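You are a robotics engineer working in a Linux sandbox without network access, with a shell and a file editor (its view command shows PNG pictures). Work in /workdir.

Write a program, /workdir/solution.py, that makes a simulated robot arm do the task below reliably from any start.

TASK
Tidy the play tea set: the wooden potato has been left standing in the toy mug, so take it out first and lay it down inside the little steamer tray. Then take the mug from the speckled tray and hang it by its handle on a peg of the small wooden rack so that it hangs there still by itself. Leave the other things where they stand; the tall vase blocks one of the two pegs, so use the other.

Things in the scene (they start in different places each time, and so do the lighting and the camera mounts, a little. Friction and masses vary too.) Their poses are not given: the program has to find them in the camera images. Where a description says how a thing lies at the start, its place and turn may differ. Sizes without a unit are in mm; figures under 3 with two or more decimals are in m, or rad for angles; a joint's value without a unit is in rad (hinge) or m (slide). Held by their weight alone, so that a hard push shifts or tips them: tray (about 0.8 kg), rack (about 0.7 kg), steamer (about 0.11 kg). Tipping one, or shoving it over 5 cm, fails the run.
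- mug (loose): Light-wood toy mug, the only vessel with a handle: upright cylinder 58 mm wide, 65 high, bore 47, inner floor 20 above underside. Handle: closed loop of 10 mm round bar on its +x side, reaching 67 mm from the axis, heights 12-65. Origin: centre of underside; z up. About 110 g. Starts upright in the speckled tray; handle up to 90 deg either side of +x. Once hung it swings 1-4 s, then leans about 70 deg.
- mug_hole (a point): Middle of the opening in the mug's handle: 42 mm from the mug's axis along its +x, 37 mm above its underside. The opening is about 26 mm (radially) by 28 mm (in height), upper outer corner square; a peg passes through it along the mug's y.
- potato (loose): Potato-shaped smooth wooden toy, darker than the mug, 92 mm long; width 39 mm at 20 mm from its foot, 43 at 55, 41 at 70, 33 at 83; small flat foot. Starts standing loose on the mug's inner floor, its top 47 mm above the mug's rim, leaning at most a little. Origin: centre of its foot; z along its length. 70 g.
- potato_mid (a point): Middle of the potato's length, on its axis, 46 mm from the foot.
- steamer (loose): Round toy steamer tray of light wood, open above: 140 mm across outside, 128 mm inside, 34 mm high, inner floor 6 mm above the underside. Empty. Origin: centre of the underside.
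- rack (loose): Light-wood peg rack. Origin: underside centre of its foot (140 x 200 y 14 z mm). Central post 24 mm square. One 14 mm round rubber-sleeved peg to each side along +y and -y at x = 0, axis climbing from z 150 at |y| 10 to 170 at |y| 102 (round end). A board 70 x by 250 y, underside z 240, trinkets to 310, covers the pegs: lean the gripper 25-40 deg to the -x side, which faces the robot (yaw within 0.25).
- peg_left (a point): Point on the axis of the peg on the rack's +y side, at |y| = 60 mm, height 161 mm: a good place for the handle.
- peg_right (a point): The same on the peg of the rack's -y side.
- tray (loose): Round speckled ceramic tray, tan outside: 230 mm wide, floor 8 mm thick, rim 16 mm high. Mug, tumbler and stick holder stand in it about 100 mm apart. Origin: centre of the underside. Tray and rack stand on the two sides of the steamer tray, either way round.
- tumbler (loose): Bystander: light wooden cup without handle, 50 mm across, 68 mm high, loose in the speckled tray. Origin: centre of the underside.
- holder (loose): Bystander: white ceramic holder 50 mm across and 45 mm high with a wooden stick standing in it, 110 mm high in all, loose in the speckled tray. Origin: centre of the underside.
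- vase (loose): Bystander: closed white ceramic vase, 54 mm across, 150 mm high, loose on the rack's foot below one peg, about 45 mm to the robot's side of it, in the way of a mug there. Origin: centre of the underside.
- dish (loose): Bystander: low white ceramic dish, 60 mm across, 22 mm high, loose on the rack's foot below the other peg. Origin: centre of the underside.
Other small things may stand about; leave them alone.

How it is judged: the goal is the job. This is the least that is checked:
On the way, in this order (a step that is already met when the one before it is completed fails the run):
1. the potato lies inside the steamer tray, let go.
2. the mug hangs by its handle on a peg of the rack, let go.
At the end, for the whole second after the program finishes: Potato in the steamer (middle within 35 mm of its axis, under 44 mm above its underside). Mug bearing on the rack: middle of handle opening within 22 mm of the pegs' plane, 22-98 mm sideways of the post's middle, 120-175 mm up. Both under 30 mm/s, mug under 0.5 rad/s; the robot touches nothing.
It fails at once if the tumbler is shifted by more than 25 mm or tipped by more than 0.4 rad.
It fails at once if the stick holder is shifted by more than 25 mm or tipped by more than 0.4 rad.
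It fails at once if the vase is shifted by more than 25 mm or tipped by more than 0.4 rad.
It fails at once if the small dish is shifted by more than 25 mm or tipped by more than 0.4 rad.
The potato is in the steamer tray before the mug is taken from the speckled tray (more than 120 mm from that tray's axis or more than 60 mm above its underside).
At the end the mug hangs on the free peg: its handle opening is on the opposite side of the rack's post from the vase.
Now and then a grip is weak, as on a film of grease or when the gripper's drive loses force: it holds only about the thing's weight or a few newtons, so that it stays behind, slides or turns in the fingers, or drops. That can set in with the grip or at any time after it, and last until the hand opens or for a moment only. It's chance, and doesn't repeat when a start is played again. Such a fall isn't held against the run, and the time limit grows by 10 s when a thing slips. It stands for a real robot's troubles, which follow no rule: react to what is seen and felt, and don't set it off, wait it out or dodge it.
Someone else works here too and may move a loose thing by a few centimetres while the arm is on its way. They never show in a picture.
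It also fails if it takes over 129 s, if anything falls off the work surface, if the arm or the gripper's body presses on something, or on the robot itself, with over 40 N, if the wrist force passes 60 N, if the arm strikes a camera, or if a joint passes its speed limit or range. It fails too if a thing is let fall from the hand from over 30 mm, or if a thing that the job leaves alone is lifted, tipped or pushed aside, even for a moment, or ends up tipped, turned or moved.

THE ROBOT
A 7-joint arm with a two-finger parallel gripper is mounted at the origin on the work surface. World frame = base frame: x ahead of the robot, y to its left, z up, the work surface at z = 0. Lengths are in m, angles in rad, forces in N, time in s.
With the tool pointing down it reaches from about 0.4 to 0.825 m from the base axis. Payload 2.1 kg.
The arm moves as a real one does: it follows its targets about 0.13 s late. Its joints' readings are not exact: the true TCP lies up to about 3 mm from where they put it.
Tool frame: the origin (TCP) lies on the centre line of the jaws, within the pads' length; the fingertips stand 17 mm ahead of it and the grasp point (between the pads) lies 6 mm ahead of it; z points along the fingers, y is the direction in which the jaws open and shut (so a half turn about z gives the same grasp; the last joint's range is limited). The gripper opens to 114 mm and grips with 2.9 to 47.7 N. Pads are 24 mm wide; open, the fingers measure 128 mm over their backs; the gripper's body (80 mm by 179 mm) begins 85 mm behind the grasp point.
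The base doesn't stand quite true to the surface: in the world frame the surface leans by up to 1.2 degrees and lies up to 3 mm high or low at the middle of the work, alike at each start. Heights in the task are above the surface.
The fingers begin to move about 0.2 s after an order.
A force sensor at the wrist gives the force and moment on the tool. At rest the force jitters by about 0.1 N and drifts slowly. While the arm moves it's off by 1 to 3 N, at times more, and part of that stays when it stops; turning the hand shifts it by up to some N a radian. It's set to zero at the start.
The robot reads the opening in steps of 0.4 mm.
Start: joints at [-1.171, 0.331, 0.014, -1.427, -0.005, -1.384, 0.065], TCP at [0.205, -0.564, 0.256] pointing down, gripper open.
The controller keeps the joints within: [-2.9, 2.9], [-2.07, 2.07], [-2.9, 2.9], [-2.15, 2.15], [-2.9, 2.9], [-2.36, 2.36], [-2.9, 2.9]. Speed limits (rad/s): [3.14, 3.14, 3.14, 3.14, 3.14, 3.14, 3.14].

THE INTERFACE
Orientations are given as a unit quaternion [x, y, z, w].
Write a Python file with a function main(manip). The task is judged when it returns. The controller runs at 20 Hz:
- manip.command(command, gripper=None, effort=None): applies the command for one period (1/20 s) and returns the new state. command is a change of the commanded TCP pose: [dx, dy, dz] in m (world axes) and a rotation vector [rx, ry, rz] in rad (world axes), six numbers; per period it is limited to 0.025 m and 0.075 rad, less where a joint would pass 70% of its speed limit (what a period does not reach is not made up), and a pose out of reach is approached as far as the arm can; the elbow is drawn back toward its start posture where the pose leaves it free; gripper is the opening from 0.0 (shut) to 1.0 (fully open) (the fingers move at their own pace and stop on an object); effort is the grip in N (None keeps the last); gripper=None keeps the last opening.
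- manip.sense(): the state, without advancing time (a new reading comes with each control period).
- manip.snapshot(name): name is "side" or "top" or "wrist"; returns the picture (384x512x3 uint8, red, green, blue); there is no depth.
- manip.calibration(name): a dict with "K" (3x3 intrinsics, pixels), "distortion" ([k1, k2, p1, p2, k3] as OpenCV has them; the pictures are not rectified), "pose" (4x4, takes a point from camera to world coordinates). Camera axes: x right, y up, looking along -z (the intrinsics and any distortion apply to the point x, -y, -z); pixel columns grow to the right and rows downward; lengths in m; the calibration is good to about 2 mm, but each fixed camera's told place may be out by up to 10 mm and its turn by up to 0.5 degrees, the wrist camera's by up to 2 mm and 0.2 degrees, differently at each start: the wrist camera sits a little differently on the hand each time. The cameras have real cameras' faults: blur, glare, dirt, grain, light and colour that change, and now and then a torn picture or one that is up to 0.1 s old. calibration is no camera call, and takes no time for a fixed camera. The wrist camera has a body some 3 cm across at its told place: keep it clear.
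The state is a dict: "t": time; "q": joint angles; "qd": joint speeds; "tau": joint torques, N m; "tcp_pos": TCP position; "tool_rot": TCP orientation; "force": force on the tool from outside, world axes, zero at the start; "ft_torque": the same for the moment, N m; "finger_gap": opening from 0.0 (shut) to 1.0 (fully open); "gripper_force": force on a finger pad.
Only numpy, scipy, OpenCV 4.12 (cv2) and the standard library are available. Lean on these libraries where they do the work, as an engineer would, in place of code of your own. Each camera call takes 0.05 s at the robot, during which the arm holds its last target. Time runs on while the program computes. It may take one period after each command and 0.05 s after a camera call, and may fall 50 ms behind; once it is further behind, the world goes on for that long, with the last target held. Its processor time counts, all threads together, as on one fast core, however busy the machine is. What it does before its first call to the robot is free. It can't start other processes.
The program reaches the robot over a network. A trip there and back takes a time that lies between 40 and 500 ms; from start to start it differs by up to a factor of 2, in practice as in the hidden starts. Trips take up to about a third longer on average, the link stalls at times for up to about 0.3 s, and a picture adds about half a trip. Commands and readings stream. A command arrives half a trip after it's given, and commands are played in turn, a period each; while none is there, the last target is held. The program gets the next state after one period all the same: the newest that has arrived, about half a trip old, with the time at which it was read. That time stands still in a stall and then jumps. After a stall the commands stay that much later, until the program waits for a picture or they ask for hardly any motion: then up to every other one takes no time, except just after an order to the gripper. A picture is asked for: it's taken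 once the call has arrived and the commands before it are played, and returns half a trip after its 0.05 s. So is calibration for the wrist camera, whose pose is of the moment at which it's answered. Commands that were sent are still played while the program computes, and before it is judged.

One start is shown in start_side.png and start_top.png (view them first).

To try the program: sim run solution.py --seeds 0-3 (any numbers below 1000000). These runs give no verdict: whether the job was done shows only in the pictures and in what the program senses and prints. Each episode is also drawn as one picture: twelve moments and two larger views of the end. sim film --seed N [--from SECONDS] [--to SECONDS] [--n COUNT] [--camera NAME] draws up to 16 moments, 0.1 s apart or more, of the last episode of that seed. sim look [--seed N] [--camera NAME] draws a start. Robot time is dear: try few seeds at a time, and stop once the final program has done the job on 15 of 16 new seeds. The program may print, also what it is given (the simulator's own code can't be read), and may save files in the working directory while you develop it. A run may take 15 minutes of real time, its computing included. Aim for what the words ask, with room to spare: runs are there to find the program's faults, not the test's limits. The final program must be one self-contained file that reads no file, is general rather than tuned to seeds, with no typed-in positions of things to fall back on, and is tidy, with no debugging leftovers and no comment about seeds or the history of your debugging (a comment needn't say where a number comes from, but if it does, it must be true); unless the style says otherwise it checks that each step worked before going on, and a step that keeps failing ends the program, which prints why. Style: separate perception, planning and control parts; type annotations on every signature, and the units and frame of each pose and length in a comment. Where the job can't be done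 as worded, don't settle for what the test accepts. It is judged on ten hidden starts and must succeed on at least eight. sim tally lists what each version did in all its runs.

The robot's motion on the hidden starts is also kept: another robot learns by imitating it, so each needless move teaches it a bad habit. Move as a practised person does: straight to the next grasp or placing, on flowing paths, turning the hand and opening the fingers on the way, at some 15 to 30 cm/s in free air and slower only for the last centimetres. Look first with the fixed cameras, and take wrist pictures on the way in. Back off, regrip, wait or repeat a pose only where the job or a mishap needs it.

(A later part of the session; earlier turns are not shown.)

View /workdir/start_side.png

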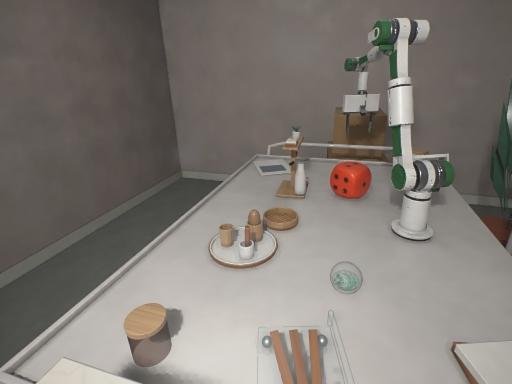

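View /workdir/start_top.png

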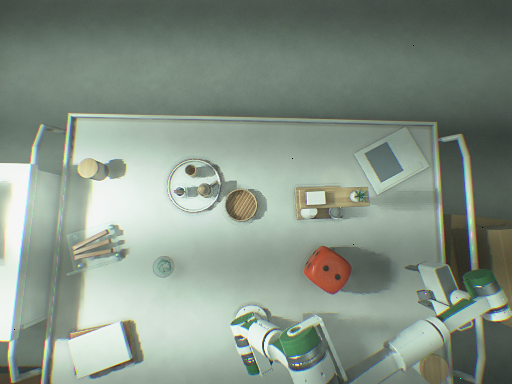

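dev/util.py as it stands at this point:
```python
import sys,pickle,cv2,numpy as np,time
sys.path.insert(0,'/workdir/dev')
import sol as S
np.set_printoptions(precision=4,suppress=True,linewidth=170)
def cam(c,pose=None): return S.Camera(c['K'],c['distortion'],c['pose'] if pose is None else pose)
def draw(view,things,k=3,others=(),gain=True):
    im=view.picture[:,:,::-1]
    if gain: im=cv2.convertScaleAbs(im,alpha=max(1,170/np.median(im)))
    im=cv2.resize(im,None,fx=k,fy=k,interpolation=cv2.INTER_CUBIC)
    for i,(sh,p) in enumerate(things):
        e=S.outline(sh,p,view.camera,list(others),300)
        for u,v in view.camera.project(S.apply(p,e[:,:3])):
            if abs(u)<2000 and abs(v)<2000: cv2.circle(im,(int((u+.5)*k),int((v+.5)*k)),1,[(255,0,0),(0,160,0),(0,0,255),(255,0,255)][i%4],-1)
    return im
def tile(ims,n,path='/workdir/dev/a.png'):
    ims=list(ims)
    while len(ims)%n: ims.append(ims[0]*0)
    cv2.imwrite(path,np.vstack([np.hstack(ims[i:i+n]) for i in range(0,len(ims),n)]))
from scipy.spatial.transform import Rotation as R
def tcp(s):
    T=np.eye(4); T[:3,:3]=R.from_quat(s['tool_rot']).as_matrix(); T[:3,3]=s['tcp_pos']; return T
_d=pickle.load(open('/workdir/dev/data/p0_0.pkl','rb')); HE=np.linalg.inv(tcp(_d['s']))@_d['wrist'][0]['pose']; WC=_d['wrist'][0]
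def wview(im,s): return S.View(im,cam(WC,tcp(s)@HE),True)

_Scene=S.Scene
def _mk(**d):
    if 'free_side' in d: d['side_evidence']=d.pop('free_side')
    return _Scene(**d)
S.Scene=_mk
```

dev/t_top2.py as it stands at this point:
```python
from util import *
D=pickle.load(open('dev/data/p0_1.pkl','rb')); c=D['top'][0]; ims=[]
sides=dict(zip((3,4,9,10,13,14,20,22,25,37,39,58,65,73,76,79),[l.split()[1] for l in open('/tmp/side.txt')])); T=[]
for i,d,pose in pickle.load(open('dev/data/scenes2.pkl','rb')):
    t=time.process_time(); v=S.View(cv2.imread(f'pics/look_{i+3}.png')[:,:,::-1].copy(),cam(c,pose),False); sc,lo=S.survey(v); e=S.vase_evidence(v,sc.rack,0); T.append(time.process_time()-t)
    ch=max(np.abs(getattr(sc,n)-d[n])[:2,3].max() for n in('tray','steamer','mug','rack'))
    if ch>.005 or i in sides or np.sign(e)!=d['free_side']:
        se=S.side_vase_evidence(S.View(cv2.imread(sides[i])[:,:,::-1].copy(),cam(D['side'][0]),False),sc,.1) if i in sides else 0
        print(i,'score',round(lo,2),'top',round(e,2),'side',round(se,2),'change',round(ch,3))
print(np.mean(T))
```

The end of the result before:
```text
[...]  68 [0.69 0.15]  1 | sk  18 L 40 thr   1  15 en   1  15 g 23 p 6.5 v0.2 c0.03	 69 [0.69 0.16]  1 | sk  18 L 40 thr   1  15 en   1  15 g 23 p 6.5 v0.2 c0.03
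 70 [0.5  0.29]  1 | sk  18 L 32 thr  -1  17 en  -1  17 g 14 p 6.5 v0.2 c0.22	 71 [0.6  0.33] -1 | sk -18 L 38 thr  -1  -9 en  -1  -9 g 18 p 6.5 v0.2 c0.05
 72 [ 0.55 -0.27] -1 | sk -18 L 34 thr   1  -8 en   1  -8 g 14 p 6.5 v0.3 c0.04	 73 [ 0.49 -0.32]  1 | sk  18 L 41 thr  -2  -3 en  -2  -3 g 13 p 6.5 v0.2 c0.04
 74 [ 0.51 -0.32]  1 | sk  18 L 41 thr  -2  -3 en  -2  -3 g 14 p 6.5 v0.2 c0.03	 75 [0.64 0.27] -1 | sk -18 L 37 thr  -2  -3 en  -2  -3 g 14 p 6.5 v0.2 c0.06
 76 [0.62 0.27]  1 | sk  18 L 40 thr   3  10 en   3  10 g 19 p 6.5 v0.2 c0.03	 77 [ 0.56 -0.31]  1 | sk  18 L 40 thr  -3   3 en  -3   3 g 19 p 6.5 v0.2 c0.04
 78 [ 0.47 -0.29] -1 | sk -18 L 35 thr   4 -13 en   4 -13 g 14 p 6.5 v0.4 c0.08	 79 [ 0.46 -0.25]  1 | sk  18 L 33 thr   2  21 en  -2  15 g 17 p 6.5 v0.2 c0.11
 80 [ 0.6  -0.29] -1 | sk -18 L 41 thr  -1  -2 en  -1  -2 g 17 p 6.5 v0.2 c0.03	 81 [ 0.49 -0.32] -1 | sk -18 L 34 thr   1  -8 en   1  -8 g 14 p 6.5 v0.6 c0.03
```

```bash
cd /workdir; for k in 0 1 2 3; do python3 dev/t_plan.py $k 4 > /tmp/o$k.txt & done; wait; cat /tmp/o?.txt | sort -n | grep -c FAIL; cat /tmp/o?.txt | sort -n | grep FAIL;  cat /tmp/o?.txt | sort -n | awk '{print $NF}' | sort | uniq -c;  cat /tmp/o?.txt | sort -n | sed 's/.*mug/mug/' | head -30
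```

```bash
cd /workdir; cat dev/fault.txt; sim run dev/run.py --seeds 102; sim run dev/run.py --seeds 9
```

```text
6
5 [ 0.51 -0.33] 1 gy0.6 3.4s/g39/z29 ly0.3/45 2.5s/g2/z18 mug1,0.082 2.1s/g9/z15 hang[ 28. -27.] view[-14.   0.  12.][ 30. -12.  -6.] 2.6s/g21/z28 FAIL no free path for the arm cpu0.9
7 [ 0.55 -0.24] 1 gy1.0 3.8s/g16/z28 ly1.4/45 2.4s/g3/z18 mug-1,0.082 1.8s/g9/z15 hang[ 28. -27.] view[-14.  -0.  12.][ 30. -12.  -6.] 2.5s/g18/z28 FAIL no free path for the arm cpu1.1
18 [ 0.56 -0.24] 1 gy-0.9 3.6s/g37/z27 ly1.1/40 3.5s/g3/z19 mug0,0.082 1.9s/g9/z17 hang[ 28. -27.] view[-14.   0.  12.][ 30. -12.  -6.] 2.0s/g21/z28 FAIL no free path for the arm cpu1.1
20 [ 0.56 -0.19] 1 gy1.4 3.7s/g38/z26 ly1.4/40 2.2s/g3/z18 mug-0,0.082 1.6s/g8/z15 hang[ 28. -27.] view[-14.   0.  12.][ 30. -12.  -6.] 2.3s/g19/z28 FAIL no free path for the arm cpu0.9
27 [ 0.51 -0.31] 1 gy-0.2 4.1s/g42/z27 ly-0.2/40 2.4s/g3/z22 mug0,0.082 2.0s/g9/z18 hang[ 28. -27.] view[-14.   0.  12.][ 30. -12.  -6.] 3.1s/g16/z28 FAIL no free path for the arm cpu1.2
57 [0.53 0.17] -1 gy-0.0 2.2s/g50/z25 ly-0.0/45 2.6s/g3/z17 mug1,0.082 1.6s/g9/z14 FAIL the free peg is out of the arm's reach cpu0.3
      3 cpu0.3
      2 cpu0.4
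      3 cpu0.5
     19 cpu0.6
     14 cpu0.7
     10 cpu0.8
      9 cpu0.9
      6 cpu1.0
      4 cpu1.1
      3 cpu1.2
      3 cpu1.3
      2 cpu1.4
      1 cpu1.5
      1 cpu1.6
mug-0,0.082 2.4s/g9/z14 hang[  3. -42.] view[-4. -0.  0.][  0. -12.   0.] 3.4s/g18/z29 0.7s/g14/z16 cpu1.2
mug1,0.082 2.2s/g9/z15 hang[ -3. -42.] view[-4. -3.  0.][-0.  0.  0.] 4.0s/g18/z28 0.8s/g14/z15 cpu0.9
mug-1,0.082 2.1s/g9/z14 hang[-36. -25.] view[-4.  0. -0.][-15.   0.  -0.] 3.0s/g20/z24 0.7s/g19/z17 cpu0.7
mug1,0.082 2.1s/g9/z15 hang[ 28. -27.] view[-14.   0.  12.][ 30. -12.  -6.] 2.6s/g21/z28 FAIL no free path for the arm cpu0.9
mug1,0.082 1.8s/g9/z14 hang[-29. -31.] view[-4.  0.  0.][-0. 12.  6.] 1.9s/g14/z16 0.7s/g17/z16 cpu0.5
mug-1,0.082 1.8s/g9/z15 hang[ 28. -27.] view[-14.  -0.  12.][ 30. -12.  -6.] 2.5s/g18/z28 FAIL no free path for the arm cpu1.1
mug1,0.082 1.6s/g9/z14 hang[ -3. -25.] view[-4. -6.  3.][15.  0. -6.] 2.0s/g24/z20 1.0s/g13/z20 cpu1.0
mug1,0.082 2.0s/g9/z18 hang[ -3. -42.] view[-4. -3. -0.][0. 0. 0.] 4.2s/g16/z31 0.8s/g14/z15 cpu1.0
mug0,0.082 1.6s/g9/z14 hang[-28. -27.] view[-4.  0.  0.][-15.   0.   0.] 2.1s/g21/z19 0.7s/g17/z17 cpu0.4
mug0,0.082 1.5s/g9/z14 hang[ -0. -41.] view[-6. -0. -0.][0. 0. 0.] 3.4s/g16/z29 0.9s/g18/z16 cpu0.8
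mug1,0.082 2.4s/g9/z15 hang[ 30. -35.] view[-4.  0. -0.][  0. -12.   6.] 2.0s/g20/z16 0.9s/g17/z16 cpu0.6
mug1,0.082 2.1s/g9/z15 hang[ 25. -30.] view[-4. -0.  0.][15.  0. -0.] 2.1s/g21/z16 0.8s/g18/z16 cpu0.5
mug1,0.082 2.0s/g8/z15 hang[  4. -40.] view[-4. -3. -0.][0. 0. 0.] 4.0s/g20/z31 0.8s/g19/z15 cpu0.9
mug0,0.082 1.8s/g9/z14 hang[  3. -42.] view[-4. -0.  0.][ -0. -12.  -0.] 3.5s/g16/z19 0.7s/g14/z16 cpu1.0
mug0,0.082 1.9s/g9/z15 hang[ 30. -35.] view[-4. -0. -0.][  0. -12.   6.] 2.2s/g15/z16 0.7s/g17/z16 cpu0.5
mug-0,0.082 2.3s/g9/z14 hang[-36. -32.] view[-4.  0. -0.][0. 0. 6.] 2.2s/g17/z19 0.7s/g14/z16 cpu1.3
mug0,0.082 1.9s/g9/z17 hang[ 28. -27.] view[-14.   0.  12.][ 30. -12.  -6.] 2.0s/g21/z28 FAIL no free path for the arm cpu1.1
mug1,0.082 1.9s/g9/z15 hang[ 11. -39.] view[-4. -3.  0.][0. 0. 0.] 3.7s/g17/z26 0.8s/g16/z15 cpu0.8
mug-0,0.082 1.6s/g8/z15 hang[ 28. -27.] view[-14.   0.  12.][ 30. -12.  -6.] 2.3s/g19/z28 FAIL no free path for the arm cpu0.9
mug1,0.082 1.8s/g9/z17 hang[  3. -42.] view[-4.  0. -0.][  0. -12.   0.] 3.7s/g23/z22 0.7s/g14/z16 cpu1.3
mug0,0.082 2.4s/g9/z15 hang[  8. -39.] view[-4. -3.  0.][0. 0. 0.] 3.4s/g16/z23 0.8s/g16/z15 cpu0.7
mug0,0.082 1.8s/g9/z14 hang[ -0. -41.] view[-6. -0. -0.][0. 0. 0.] 3.2s/g24/z26 0.9s/g18/z16 cpu0.8
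mug1,0.082 2.7s/g9/z15 hang[ 32. -37.] view[-4.  0. -0.][0. 0. 6.] 2.9s/g21/z19 0.7s/g16/z15 cpu0.6
mug-0,0.082 1.9s/g9/z14 hang[ -0. -41.] view[-6. -0. -0.][0. 0. 0.] 3.7s/g17/z28 0.9s/g18/z16 cpu0.8
mug0,0.082 2.2s/g9/z14 hang[ -7. -35.] view[-4.  3.  3.][0. 0. 0.] 2.7s/g18/z20 0.9s/g16/z19 cpu0.6
mug0,0.082 2.0s/g9/z18 hang[ 28. -27.] view[-14.   0.  12.][ 30. -12.  -6.] 3.1s/g16/z28 FAIL no free path for the arm cpu1.2
mug0,0.082 1.6s/g9/z14 hang[  3. -42.] view[-4. -0. -0.][ -0. -12.  -0.] 3.3s/g22/z22 0.7s/g14/z16 cpu1.4
mug-0,0.082 2.2s/g9/z14 hang[ -0. -41.] view[-6.  0. -0.][0. 0. 0.] 3.2s/g17/z20 0.9s/g18/z16 cpu0.6
mug0,0.082 1.8s/g9/z14 hang[-28. -27.] view[-4.  0.  0.][-15.   0.   0.] 2.9s/g11/z20 0.7s/g17/z17 cpu0.6
mug1,0.082 3.1s/g9/z15 hang[  0. -41.] view[-4. -3. -0.][-0.  0.  0.] 3.2s/g20/z22 0.8s/g19/z15 cpu0.6
```

```text
[]
seed 102: ran (33.91 s, 1.65 s of it while the program computed)
  peaks (forces smoothed over 0.04 s; joint_speed as a share of its limit): {'wrist_N': 2.01, 'joint_speed': 0.7}; upsets: ['steamer was moved 26 mm at 4.0 s']
  printed:
      survey 0.5 side 0.19 steamer=[ 424. -108.]/0.00 mug=[ 582. -306.]/1.03 rack=[539. 186.]/-0.11 cpu=0.90
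        0.0 side_vase_evidence 0.55
        3.9 roundTRAY #2 s=0.68 p=[ 517 -319   -7] h=0.00
        3.9 mugFULL_MUG_BODY #2 s=0.64 p=[ 572 -310    1] h=1.00
        3.9 potato_in_mug #2 s=0.60 p=[ 573 -310   21] h=1.00
            lay [-61.   0.  45.] cpu=0.03
            grip 41.9 20.0 off [0.2 0.1 0.4]
        9.5 roundSTEAMER #3 s=0.52 p=[ 392 -100   -5] h=0.00
        9.5 potato_in_hand s=0.38 apart=3.7 z=[ 0.71 -0.   -0.71] cpu=0.1
            lay [-49.   0.  45.] cpu=0.02
       12.4 laid_potato #4 s=0.48 p=[377 -72  25] h=2.12 z=[ 0.57 -0.82 -0.05]
       16.0 loose_mug #5 s=0.46 p=[ 570 -310    1] h=1.00
            hang [-10. -31.] cpu=0.03
            grip 56.7 25.0 off [-1.1  1.  -0.8]
            off [-1.1 -7.5  3.8]
       23.2 mug_in_hand s=0.61 apart=3.2 z=[ 0.01 -0.01 -1.  ] cpu=0.1
       23.2 rack #6 s=0.68 p=[530 186  -1] h=-0.10
            hang [-10. -31.] cpu=0.06
       26.9 mug_in_hand s=0.51 apart=0.3 z=[ 0.01 -0.01 -1.  ] cpu=0.1
       26.9 rack #7 s=0.53 p=[530 185   0] h=-0.10
       28.9 hanging_mug #8 s=0.56 p=[556 243  96] h=-0.12 z=[-0.88  0.06  0.46]
       28.9 hanging_mug #9 s=0.53 p=[557 245  95] h=-0.13 z=[-0.89  0.02  0.46]
       28.9 image_shift 0.73
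    The potato lies in the steamer and the mug hangs still on the free peg.
    log 56664
seed 102 drawn, picture: /workdir/pics/film_34_102.png
1 run
seed 9: ran (40.49 s, 2.17 s of it while the program computed)
  peaks (forces smoothed over 0.04 s; joint_speed as a share of its limit): {'wrist_N': 3.06, 'joint_speed': 0.5}; upsets: ['steamer was moved 22 mm at 15.7 s']
  printed:
      survey 0.34 side -0.12 steamer=[443.  24.]/0.00 mug=[608. 257.]/-0.01 rack=[ 545. -278.]/0.13 cpu=1.27
        0.0 side_vase_evidence 0.04
        5.7 roundTRAY #2 s=0.71 p=[542 230   0] h=0.00
        5.7 mugFULL_MUG_BODY #2 s=0.61 p=[594 258   8] h=-0.03
        5.7 potato_in_mug #2 s=0.59 p=[594 258  28] h=-0.03
            lay [-22.   0.  45.] cpu=0.01
            grip 41.5 19.9 off [0.2 0.2 0.3]
    Try 1 to lay the potato in the steamer: the potato slipped out of the fingers.
       10.4 mugFULL_MUG_BODY #3 s=0.64 p=[593 257   8] h=-0.03
       10.4 potato_in_mug #3 s=0.62 p=[593 257  28] h=-0.03
            lay [-22.   0.  45.] cpu=0.01
            grip 41.5 20.0 off [ 0.4 -0.1  0.4]
            off [0.7 3.2 0.8]
       16.0 roundSTEAMER #4 s=0.59 p=[417  19  -2] h=0.00
       16.0 potato_in_hand s=0.52 apart=3.0 z=[ 0.69  0.   -0.73] cpu=0.0
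            lay [-22.   0.  45.] cpu=0.02
       18.6 laid_potato #5 s=0.51 p=[364  41  21] h=-0.19 z=[ 0.91 -0.4   0.06]
       21.2 loose_mug #6 s=0.67 p=[596 258   8] h=-0.02
            hang [ -3. -42.] cpu=0.04
            grip 56.7 25.0 off [-0.2 -0.1  0.2]
       30.4 mug_in_hand s=0.59 apart=1.0 z=[ 0.01 -0.   -1.  ] cpu=0.1
       30.4 rack #7 s=0.65 p=[ 533 -281   -7] h=0.15
            hang [  3. -41.] cpu=0.02
       33.8 mug_in_hand s=0.58 apart=0.3 z=[ 0.01  0.   -1.  ] cpu=0.1
       33.8 rack #8 s=0.66 p=[ 535 -282   -7] h=0.15
       35.7 hanging_mug #9 s=0.63 p=[ 562 -336   87] h=0.36 z=[-0.84 -0.26  0.48]
       35.7 hanging_mug #10 s=0.62 p=[ 564 -335   88] h=0.34 z=[-0.85 -0.28  0.45]
       35.7 image_shift 0.15
    The potato lies in the steamer and the mug hangs still on the free peg.
    log 60491
seed 9 drawn, picture: /workdir/pics/film_35_9.png
1 run
```

```bash
cd /workdir; python3 - <<'E'
import pickle,numpy as np
np.set_printoptions(precision=1,suppress=True,linewidth=170)
L=pickle.load(open('dev/data/r_60491.pkl','rb'))
for st,c,g in L['states']:
    if 7.2<st['t']<10.6 or 13<st['t']<14.6: print(round(st['t'],2),st['tcp_pos']*1000,round(st['finger_gap']*114,1),round(st['gripper_force'],1),st['force'],g)
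E
sim film --seed 9 --from 7.5 --to 12 --n 12 --camera side
```

```text
7.23 [553.8 267.8 151. ] 71.9 0.0 [-0.5  0.9 -0.3] None
7.28 [555.9 267.8 147. ] 71.9 0.0 [-0.7 -0.5 -0.7] None
7.33 [558.5 267.5 143.1] 71.9 0.0 [ 0.  -0.9  0.9] None
7.38 [561.4 267.3 138.6] 71.9 0.0 [-0.3 -0.5  0.7] None
7.42 [563.9 267.2 134.6] 71.9 0.0 [-1.6  0.7  0.3] None
7.47 [566.8 266.9 130. ] 71.9 0.0 [-2.   0.3 -0.1] None
7.53 [569.6 266.5 125.9] 71.9 0.0 [-1.1 -0.4 -1.2] None
7.59 [572.9 265.6 121.1] 71.9 0.0 [-1.4  0.9 -0.6] None
7.64 [575.1 264.7 118.3] 71.9 0.0 [-0.9  0.9  0.2] None
7.69 [577.  263.4 115.8] 71.9 0.0 [-1.   0.2 -0.1] None
7.74 [579.1 262.6 113.8] 71.9 0.0 [-0.3  0.7  0.3] None
7.77 [580.  262.2 112.8] 71.9 0.0 [-0.5  1.2  0.2] None
7.82 [581.9 261.5 110.9] 71.9 0.0 [-0.   1.1 -0.7] None
7.89 [584.6 260.4 108.2] 71.9 0.0 [-0.6  1.  -1.2] None
7.91 [585.1 260.2 107.6] 71.9 0.0 [-0.6  0.6 -0.5] 0.0
7.96 [586.7 259.6 106. ] 71.9 0.0 [-0.   1.   0.2] None
8.03 [588.5 258.8 104. ] 71.9 0.0 [-0.1  0.2 -0.4] None
8.07 [589.3 258.5 103.1] 71.9 0.0 [0.1 0.6 0.2] None
8.12 [590.  258.2 102.3] 71.9 0.0 [-0.6  0.5  0.2] None
8.17 [590.5 258.1 101.8] 71.9 0.0 [-0.7  0.5  0.2] None
8.22 [590.8 258.  101.5] 71.9 0.0 [-0.2  0.6 -0. ] None
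8.29 [591.2 258.1 101.5] 71.9 0.0 [-0.6  0.5  0.3] None
8.34 [591.2 258.2 101.4] 71.9 0.0 [-0.5  0.6  0.1] None
8.38 [591.2 258.2 101.3] 71.9 0.0 [-0.6  0.6  0.1] None
8.43 [591.2 258.2 101.3] 68.1 0.0 [-0.7  0.5 -0.1] None
8.48 [591.1 258.2 101.3] 62.8 0.0 [-0.6  0.5  0.1] None
8.53 [591.1 258.2 101.3] 56.3 0.0 [-0.8  0.6  0.1] None
8.58 [591.1 258.1 101.2] 49.5 0.0 [-0.9  0.6 -0.1] None
8.62 [591.1 258.1 101.2] 44.1 0.4 [-1.1  0.9  0.1] None
8.68 [591.2 258.  101.2] 41.5 19.9 [-0.5  0.7 -0.1] None
8.73 [591.1 258.1 101.2] 41.5 19.9 [-0.7  0.8  0.2] None
8.78 [591.1 258.  101.3] 41.5 19.9 [-0.5  0.7  0.2] None
8.84 [591.3 257.9 101.5] 41.5 15.0 [-0.3  0.3  1.6] None
8.89 [591.4 258.  101.6] 41.9 6.7 [-0.   0.7  0.8] None
8.94 [591.3 258.  101.5] 41.9 6.1 [-0.3  0.8  0.6] None
8.98 [591.3 258.1 101.5] 41.9 6.1 [-0.1  0.6  0.4] None
9.04 [591.3 258.1 101.5] 41.9 6.0 [-0.5  0.3  0.4] None
9.09 [591.3 258.  101.4] 41.9 6.0 [-0.6  0.4  0.6] None
9.14 [591.1 258.1 101.4] 41.9 6.0 [-0.5  0.6  0.7] None
9.19 [590.9 258.1 101.5] 41.9 6.0 [-0.4  0.8  0.1] None
9.23 [590.7 258.1 101.6] 41.9 6.0 [-0.2  0.5  0.1] None
9.29 [590.5 258.  102.4] 41.9 6.0 [-0.2  0.5 -0.4] None
9.34 [590.4 257.9 104.9] 41.5 6.0 [-0.7  0.6 -0.8] None
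9.36 [590.5 257.8 106.1] 41.1 6.0 [-0.1  1.  -1. ] None
9.41 [590.6 257.8 110.7] 40.7 6.0 [-0.6  0.6 -0.9] None
9.48 [591.1 257.5 119.8] 36.5 6.2 [ 0.  -0.9  3. ] None
9.52 [591.9 257.7 125.1] 33.1 6.1 [-1.   0.4  2.5] None
9.57 [592.3 257.7 132.5] 23.6 2.1 [-0.6  0.1  2.5] None
9.64 [591.6 257.2 142.4] 6.1 0.0 [-1.5  1.2  0.1] None
9.68 [591.3 256.4 147.2] 3.0 0.0 [-0.6  0.6 -0.9] None
9.72 [590.7 255.9 154.8] 1.1 0.0 [-0.7  0.3  0.2] 0.631578947368421
9.78 [589.6 255.3 163.8] 0.4 0.0 [-0.3 -0.2  1.3] None
9.83 [588.2 253.5 171.1] 0.4 0.0 [-0.1 -0.2  0.5] None
9.89 [586.2 250.2 179. ] 0.4 0.0 [0.2 0.2 0.9] None
9.93 [584.6 246.9 184.3] 0.4 0.0 [-1.1 -0.3  1. ] None
9.98 [583.  242.6 190. ] 0.4 0.0 [-0.4  0.8  0.8] None
10.01 [582.5 240.6 192.4] 0.4 0.0 [-0.4  1.3 -0.6] None
10.06 [582.  236.9 195.7] 0.4 0.0 [-0.8  0.9  1.5] None
10.13 [580.8 232.4 197.4] 0.4 0.0 [-0.3  0.4  0.8] None
10.19 [579.7 233.3 197.5] 0.8 0.0 [ 0.4 -0.1 -0. ] None
10.24 [578.3 237.7 197.2] 4.2 0.0 [ 0.9  0.1 -0.3] None
10.29 [574.9 243.1 195.3] 9.9 0.0 [ 1.1 -0.8  0.5] None
10.33 [570.7 248.8 192.3] 15.2 0.0 [ 0.6 -0.5 -0.7] None
10.38 [564.9 256.1 187.9] 21.7 0.0 [0.9 1.  0. ] None
13.03 [589.8 257.8 101.4] 71.9 0.0 [-0.4  0.8 -0.2] None
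13.08 [590.3 257.2 101.2] 71.9 0.0 [-0.6  1.   0.1] None
13.13 [590.6 256.8 101.2] 71.9 0.0 [-0.7  0.3  0.3] None
13.18 [590.7 256.8 101.2] 71.9 0.0 [-0.5  0.2  0.2] None
13.22 [590.7 257.  101.2] 71.5 0.0 [-0.5 -0.  -0.1] None
13.27 [590.7 257.  101.2] 68.1 0.0 [-0.5  0.2 -0. ] None
13.34 [590.5 257.3 101.1] 59.4 0.0 [-0.6  0.2 -0.1] None
13.39 [590.4 257.4 101.1] 52.9 0.0 [-0.9  0.2 -0.1] None
13.44 [590.3 257.6 101.1] 46.0 0.0 [-0.7  0.6 -0.1] None
13.47 [590.3 257.7 101. ] 41.9 12.0 [-1.   0.6 -0.1] None
13.53 [590.2 257.7 101.1] 41.5 20.0 [-0.4  0.4  0. ] None
13.59 [590.2 257.7 101.1] 41.5 20.0 [-0.5  0.4 -0.2] None
13.62 [590.2 257.8 101. ] 41.5 20.0 [-0.5  0.4  0. ] None
13.62 [590.2 257.8 101. ] 41.5 20.0 [-0.5  0.4  0. ] None
13.73 [590.1 257.9 101.1] 41.5 20.0 [-0.2  0.3 -0.1] None
13.78 [590.1 257.9 101.1] 41.5 20.0 [-0.3  0.3  0. ] None
13.83 [590.1 257.9 101.1] 41.5 20.0 [-0.2  0.3  0. ] None
13.88 [590.1 257.9 101.1] 41.5 20.0 [-0.4  0.3  0.1] None
13.93 [590.1 257.9 101. ] 41.5 20.0 [-0.3  0.  -0.2] None
13.99 [589.9 257.9 101. ] 41.5 20.0 [-0.3  0.6 -0.4] None
14.03 [589.8 258.1 101.1] 41.5 20.0 [-0.2  0.6 -0.4] None
14.03 [589.8 258.1 101.1] 41.5 20.0 [-0.2  0.6 -0.4] None
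14.08 [589.5 258.3 101.2] 41.5 20.0 [-0.6  1.1 -0.7] None
14.18 [589.4 257.5 106. ] 41.5 20.0 [-0.7  0.8 -1.1] None
14.24 [589.8 256.9 111.7] 41.5 20.0 [-1.2  0.5 -1.2] None
14.29 [590.1 256.6 117.7] 41.5 20.0 [-1.2  0.2 -1.4] None
14.34 [590.2 256.8 124.2] 41.5 20.0 [ 0.5  0.1 -0.8] None
14.35 [590.1 257.  125.3] 41.5 20.0 [ 0.4  0.8 -1. ] None
14.38 [590.  257.3 129.8] 41.5 20.0 [ 0.3  0.3 -2. ] None
14.43 [589.9 257.7 137. ] 41.5 20.0 [ 0.6  0.6 -0.3] None
14.54 [589.3 257.5 153.7] 41.5 20.0 [ 1.9  2.  -1.3] None
14.59 [588.6 256.6 161.5] 41.5 20.0 [ 0.5  0.  -0.1] None
picture: /workdir/pics/part_14_9.png
```

View /workdir/pics/part_14_9.png

```bash
cd /workdir; cat > dev/t41.py <<'E'
from util import *
from sol import *
L=pickle.load(open('dev/data/scenes2.pkl','rb')); D=pickle.load(open('dev/data/p0_1.pkl','rb')); start=tcp(D['s'])
for i,d,_ in L:
  if i in (5,7,8,41,10,81):
    d=dict(d); d['clutter']=[]; scene=S.Scene(**d); side=scene.free_side
    G=S.plan_mug_grasp(scene,start); held=S.gripped_mug(G,scene.mug); h=S.plan_hanging(scene,held); entry=h.entry; camera=cam(WC,HE)
    print(i,np.degrees(row_of(entry)[3:]).round(),heading(scene.rack),reach_margin(entry[None]),np.degrees(joint_angles(entry[None])).round())
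    steps = np.array(np.meshgrid(-np.arange(0.04, 0.15, 0.02), side * np.array([0, 0.03, 0.06]), np.arange(0, 0.13, 0.03),
        degrees(0, -15, 15, -30, 30), degrees(0, -12, 12,-24,24), degrees(-6, 0, 6, 12))).reshape(6, -1).T
    steps = steps[np.argsort(np.linalg.norm(steps * [1, 1, 1, 0.2, 0.2, 0.2], axis=1))]
    hands = poses_of(row_of(entry) + np.hstack([steps[:, :3] @ scene.rack[:3, :3].T, steps[:, 3:]]))
    peg = apply(scene.rack, np.array([peg_point(side, reach) for reach in (0.065, 0.11)]))
    off_centre = np.abs(camera.project((peg - hands[:, None, :3, 3]) @ hands[:, :3, :3]) - camera.matrix[:2, 2])
    a=np.all(off_centre < camera.matrix[:2, 2] - 25, axis=(1, 2)); b=reach_margin(hands) > 0.02
    sight_lines = np.linspace(peg[None], (hands @ camera.pose)[:, None, :3, 3], 24, axis=2)[:, :, 4:]
    c=RACK_BULK.distance(apply(inverse(scene.rack), sight_lines), 0.01).min(axis=(1, 2)) > 0.005
    print(a.sum(),b.sum(),c.sum(),(a&b).sum(),(a&b&c).sum())
    room = Room(scene.things("mug"), MUG_WIDTH, (MUG, held))
    for k in np.where(a&b&c)[0][:14]:
        hand=hands[k]; print('  ',(steps[k,:3]*100).round(),np.degrees(steps[k,3:]).round(),in_sight(peg, (hand @ camera.pose)[:3, 3], [(MUG, hand @ held)]),round(room.gap([hand])*1000),round(room.gap(between(hand, entry, 7)[1:-1])*1000))
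E
python3 dev/t41.py
```

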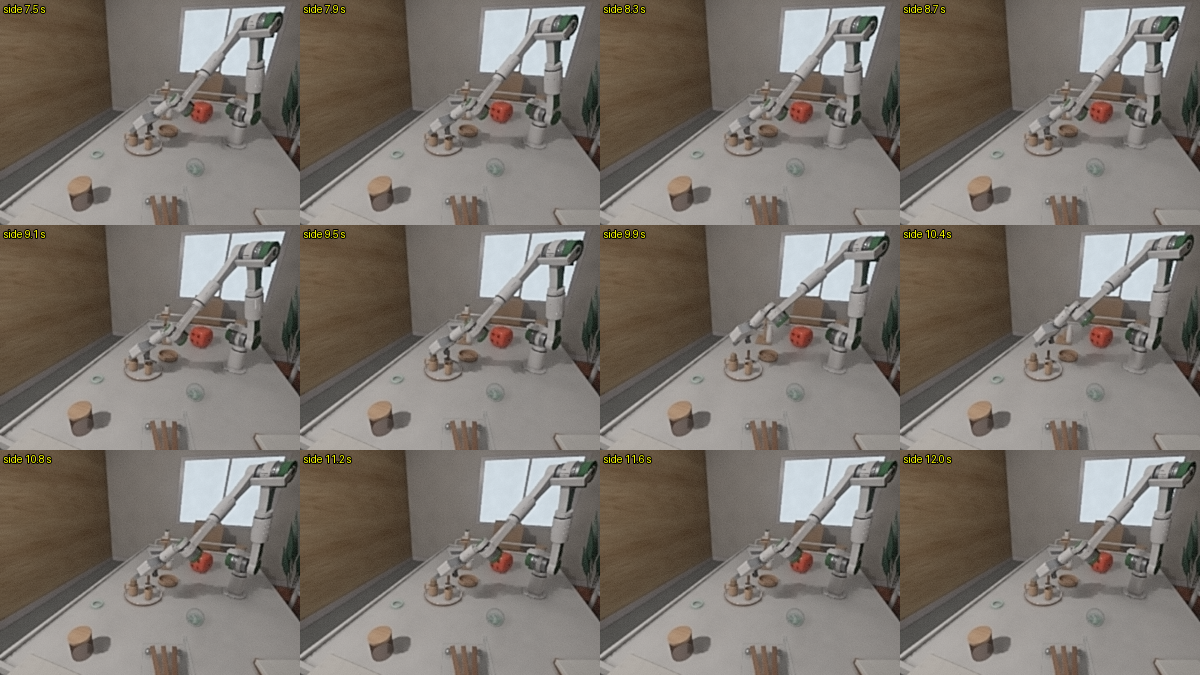

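```text
5 [-18.  28. -27.] -0.10917403334906005 [0.0579] [[ -40.    4.   -0. -119.   48.  -49.  -45.]]
1629 3995 5521 654 52
   [-4.  0.  3.] [ 0. 12.  0.] [ True  True] 2 7
   [-4.  0.  0.] [15.  0. -6.] [ True  True] 28 22
   [-4.  0.  0.] [15. 12. -6.] [ True  True] 28 22
   [-4.  0.  3.] [15. 12. -6.] [ True  True] 3 3
   [-6.  0.  3.] [15.  0. -6.] [ True  True] 21 10
   [-6.  0.  6.] [ 0. 12.  0.] [ True  True] 4 -2
   [-6.  0.  3.] [15. 12. -6.] [ True  True] 17 9
   [-4.  0.  3.] [ 0. 24.  0.] [ True  True] 5 8
   [-6.  0.  6.] [15. 12. -6.] [ True  True] 15 0
   [-4.  0.  6.] [ 0. 24.  0.] [ True  True] -5 -6
   [-4.  0.  6.] [ 0. 24. -6.] [ True  True] -5 -6
   [-4.  0.  3.] [15. 24. -6.] [ True  True] 2 5
   [-8.  0.  6.] [15.  0. -6.] [ True  True] 33 4
   [-6.  0.  9.] [ 0. 12. -6.] [ True  True] 12 -5
7 [-20.  28. -27.] -0.13797966629010383 [0.0183] [[ -25.    2.   -0. -121.   47.  -39.  -31.]]
1628 3362 5523 602 9
   [-4.  0.  3.] [15. 12. -6.] [ True  True] 3 3
   [-6.  0.  6.] [15. 12. -6.] [ True  True] 15 0
   [-4.  0.  3.] [15. 24. -6.] [ True  True] 2 5
   [-10.   0.  12.] [15.  0. -6.] [ True  True] 50 -1
   [-10.   0.   9.] [ 30. -12.  -6.] [ True  True] 50 7
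   [-10.   0.   9.] [ 30. -24.   0.] [ True  True] 50 11
   [-12.   0.  12.] [ 30. -12.  -6.] [ True  True] 50 7
   [-14.   0.  12.] [ 30. -12.  -6.] [ True  True] 50 9
   [-14.   0.  12.] [ 30. -24.   0.] [ True  True] 50 11
8 [ 23.  -3. -25.] 0.13286445001115366 [0.0567] [[  10.    0.    0. -119.    5.  -36.  -18.]]
3182 4763 4702 2039 163
   [-4. -6.  3.] [15.  0. -6.] [ True  True] 50 21
   [-6. -6.  3.] [ 0. 12. -6.] [ True  True] 50 24
   [-6. -3.  3.] [15. 12. -6.] [ True  True] 30 20
   [-6. -3.  6.] [15.  0. -6.] [ True  True] 17 14
   [-6. -3.  0.] [ 0. 24. -6.] [ True  True] 50 22
   [-4. -6.  0.] [ 0. 24.  0.] [ True  True] 50 23
   [-4. -0.  0.] [30.  0.  0.] [ True  True] 18 2
   [-4. -6.  0.] [ 0. 24. -6.] [ True  True] 50 23
   [-4. -6.  0.] [ 0. 24.  6.] [ True  True] 50 24
   [-8. -0.  6.] [15.  0.  0.] [ True  True] 22 2
   [-4. -0.  0.] [30.  0. -6.] [ True  True] 20 2
   [-6. -6.  6.] [15.  0. -6.] [ True  True] 46 22
   [-6. -6.  0.] [ 0. 24. -6.] [ True  True] 50 25
   [-4. -6.  0.] [-15.  24.   0.] [ True  True] 50 24
10 [  1. -28. -27.] -0.18811481841859998 [0.0219] [[  31.    8.    0. -121.  -50.  -50.   56.]]
2145 3861 6324 1118 119
   [-4. -0.  0.] [-15.   0.   0.] [ True  True] 34 22
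   [-4. -0.  3.] [  0. -12.   6.] [ True  True] 7 11
   [-4. -3.  0.] [-15.   0.   0.] [ True  True] 37 25
   [-4. -0.  3.] [-15.   0.  -6.] [ True  True] 7 7
   [-4. -0.  0.] [-15. -12.  -6.] [ True  True] 28 22
   [-4. -0.  6.] [  0. -12.   0.] [ True  True] -3 -6
   [-6. -0.  3.] [-15.   0.   0.] [ True  True] 21 14
   [-4. -0.  3.] [-15. -12.  -6.] [ True  True] 2 4
   [-4. -3.  3.] [-15. -12.  -6.] [ True  True] 27 20
   [-4. -0.  6.] [15.  0.  6.] [ True  True] -5 -6
   [-6. -0.  6.] [-15.   0.  -6.] [ True  True] 18 2
   [-4. -0.  6.] [ 15. -12.  12.] [ True  True] -6 -6
   [-4. -0.  9.] [  0. -12.   0.] [ True  True] -1 -6
   [-6. -0.  6.] [-15. -12.   0.] [ True  True] 15 -1
41 [ 15. -19. -26.] 0.15952343567953614 [0.0065] [[  38.    4.    0. -122.  -40.  -43.   46.]]
2861 3746 5246 1521 37
   [-4. -0.  0.] [-15. -24.  -6.] [ True  True] 27 -1000
   [-4. -0.  6.] [  0. -24.   0.] [ True  True] -3 -6
   [-4. -0.  3.] [-15. -24.  -6.] [ True  True] 0 2
   [-6. -0.  3.] [-15. -24.  -6.] [ True  True] 16 -1000
   [-4. -0.  6.] [ 15. -24.  12.] [ True  True] -5 -6
   [-6. -0.  6.] [-15. -24.  -6.] [ True  True] 14 0
   [-6. -0.  9.] [  0. -24.   0.] [ True  True] 12 -5
   [-10.  -0.  12.] [0. 0. 0.] [ True  True] 50 -1000
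   [-8. -0.  9.] [-15. -24.  -6.] [ True  True] 38 0
   [-10.  -0.   6.] [-30.   0.  -6.] [ True  True] 50 -1000
   [-10.  -0.  12.] [  0. -12.   0.] [ True  True] 49 -3
   [-8. -0.  9.] [30. 12.  0.] [ True  True] 26 -1000
   [-10.  -0.  12.] [-15.   0.  -6.] [ True  True] 50 -1000
   [-8. -0. 12.] [  0. -24.   0.] [ True  True] 29 -5
81 [-10.  37. -29.] 0.04800972599934652 [0.0677] [[ -49.    9.   -0. -118.   53.  -63.  -60.]]
1344 4295 6337 432 97
   [-4.  0.  3.] [0. 0. 0.] [ True  True] 3 8
   [-4.  0.  3.] [ 0. 12.  0.] [ True  True] 6 9
   [-4.  0.  0.] [15.  0.  0.] [ True  True] 34 24
   [-4.  0.  0.] [15.  0. -6.] [ True  True] 29 24
   [-4.  0.  3.] [15.  0. -6.] [ True  True] 5 5
   [-4.  0.  6.] [ 0. 12.  0.] [ True  True] -5 -6
   [-6.  0.  6.] [0. 0. 0.] [ True  True] 5 -1
   [-4.  0.  6.] [ 0. 12. -6.] [ True  True] -5 -6
   [-4.  0.  3.] [15. 12. -6.] [ True  True] 3 6
   [-6.  0.  3.] [15.  0. -6.] [ True  True] 19 11
   [-6.  0.  6.] [ 0. 12. -6.] [ True  True] 4 -2
   [-6.  0.  3.] [ 15. -12.  -6.] [ True  True] 24 12
   [-4.  0.  6.] [-15.  12.   6.] [ True  True] -6 -6
   [-4.  0.  9.] [ 0.  0. -6.] [ True  True] 0 -6
```

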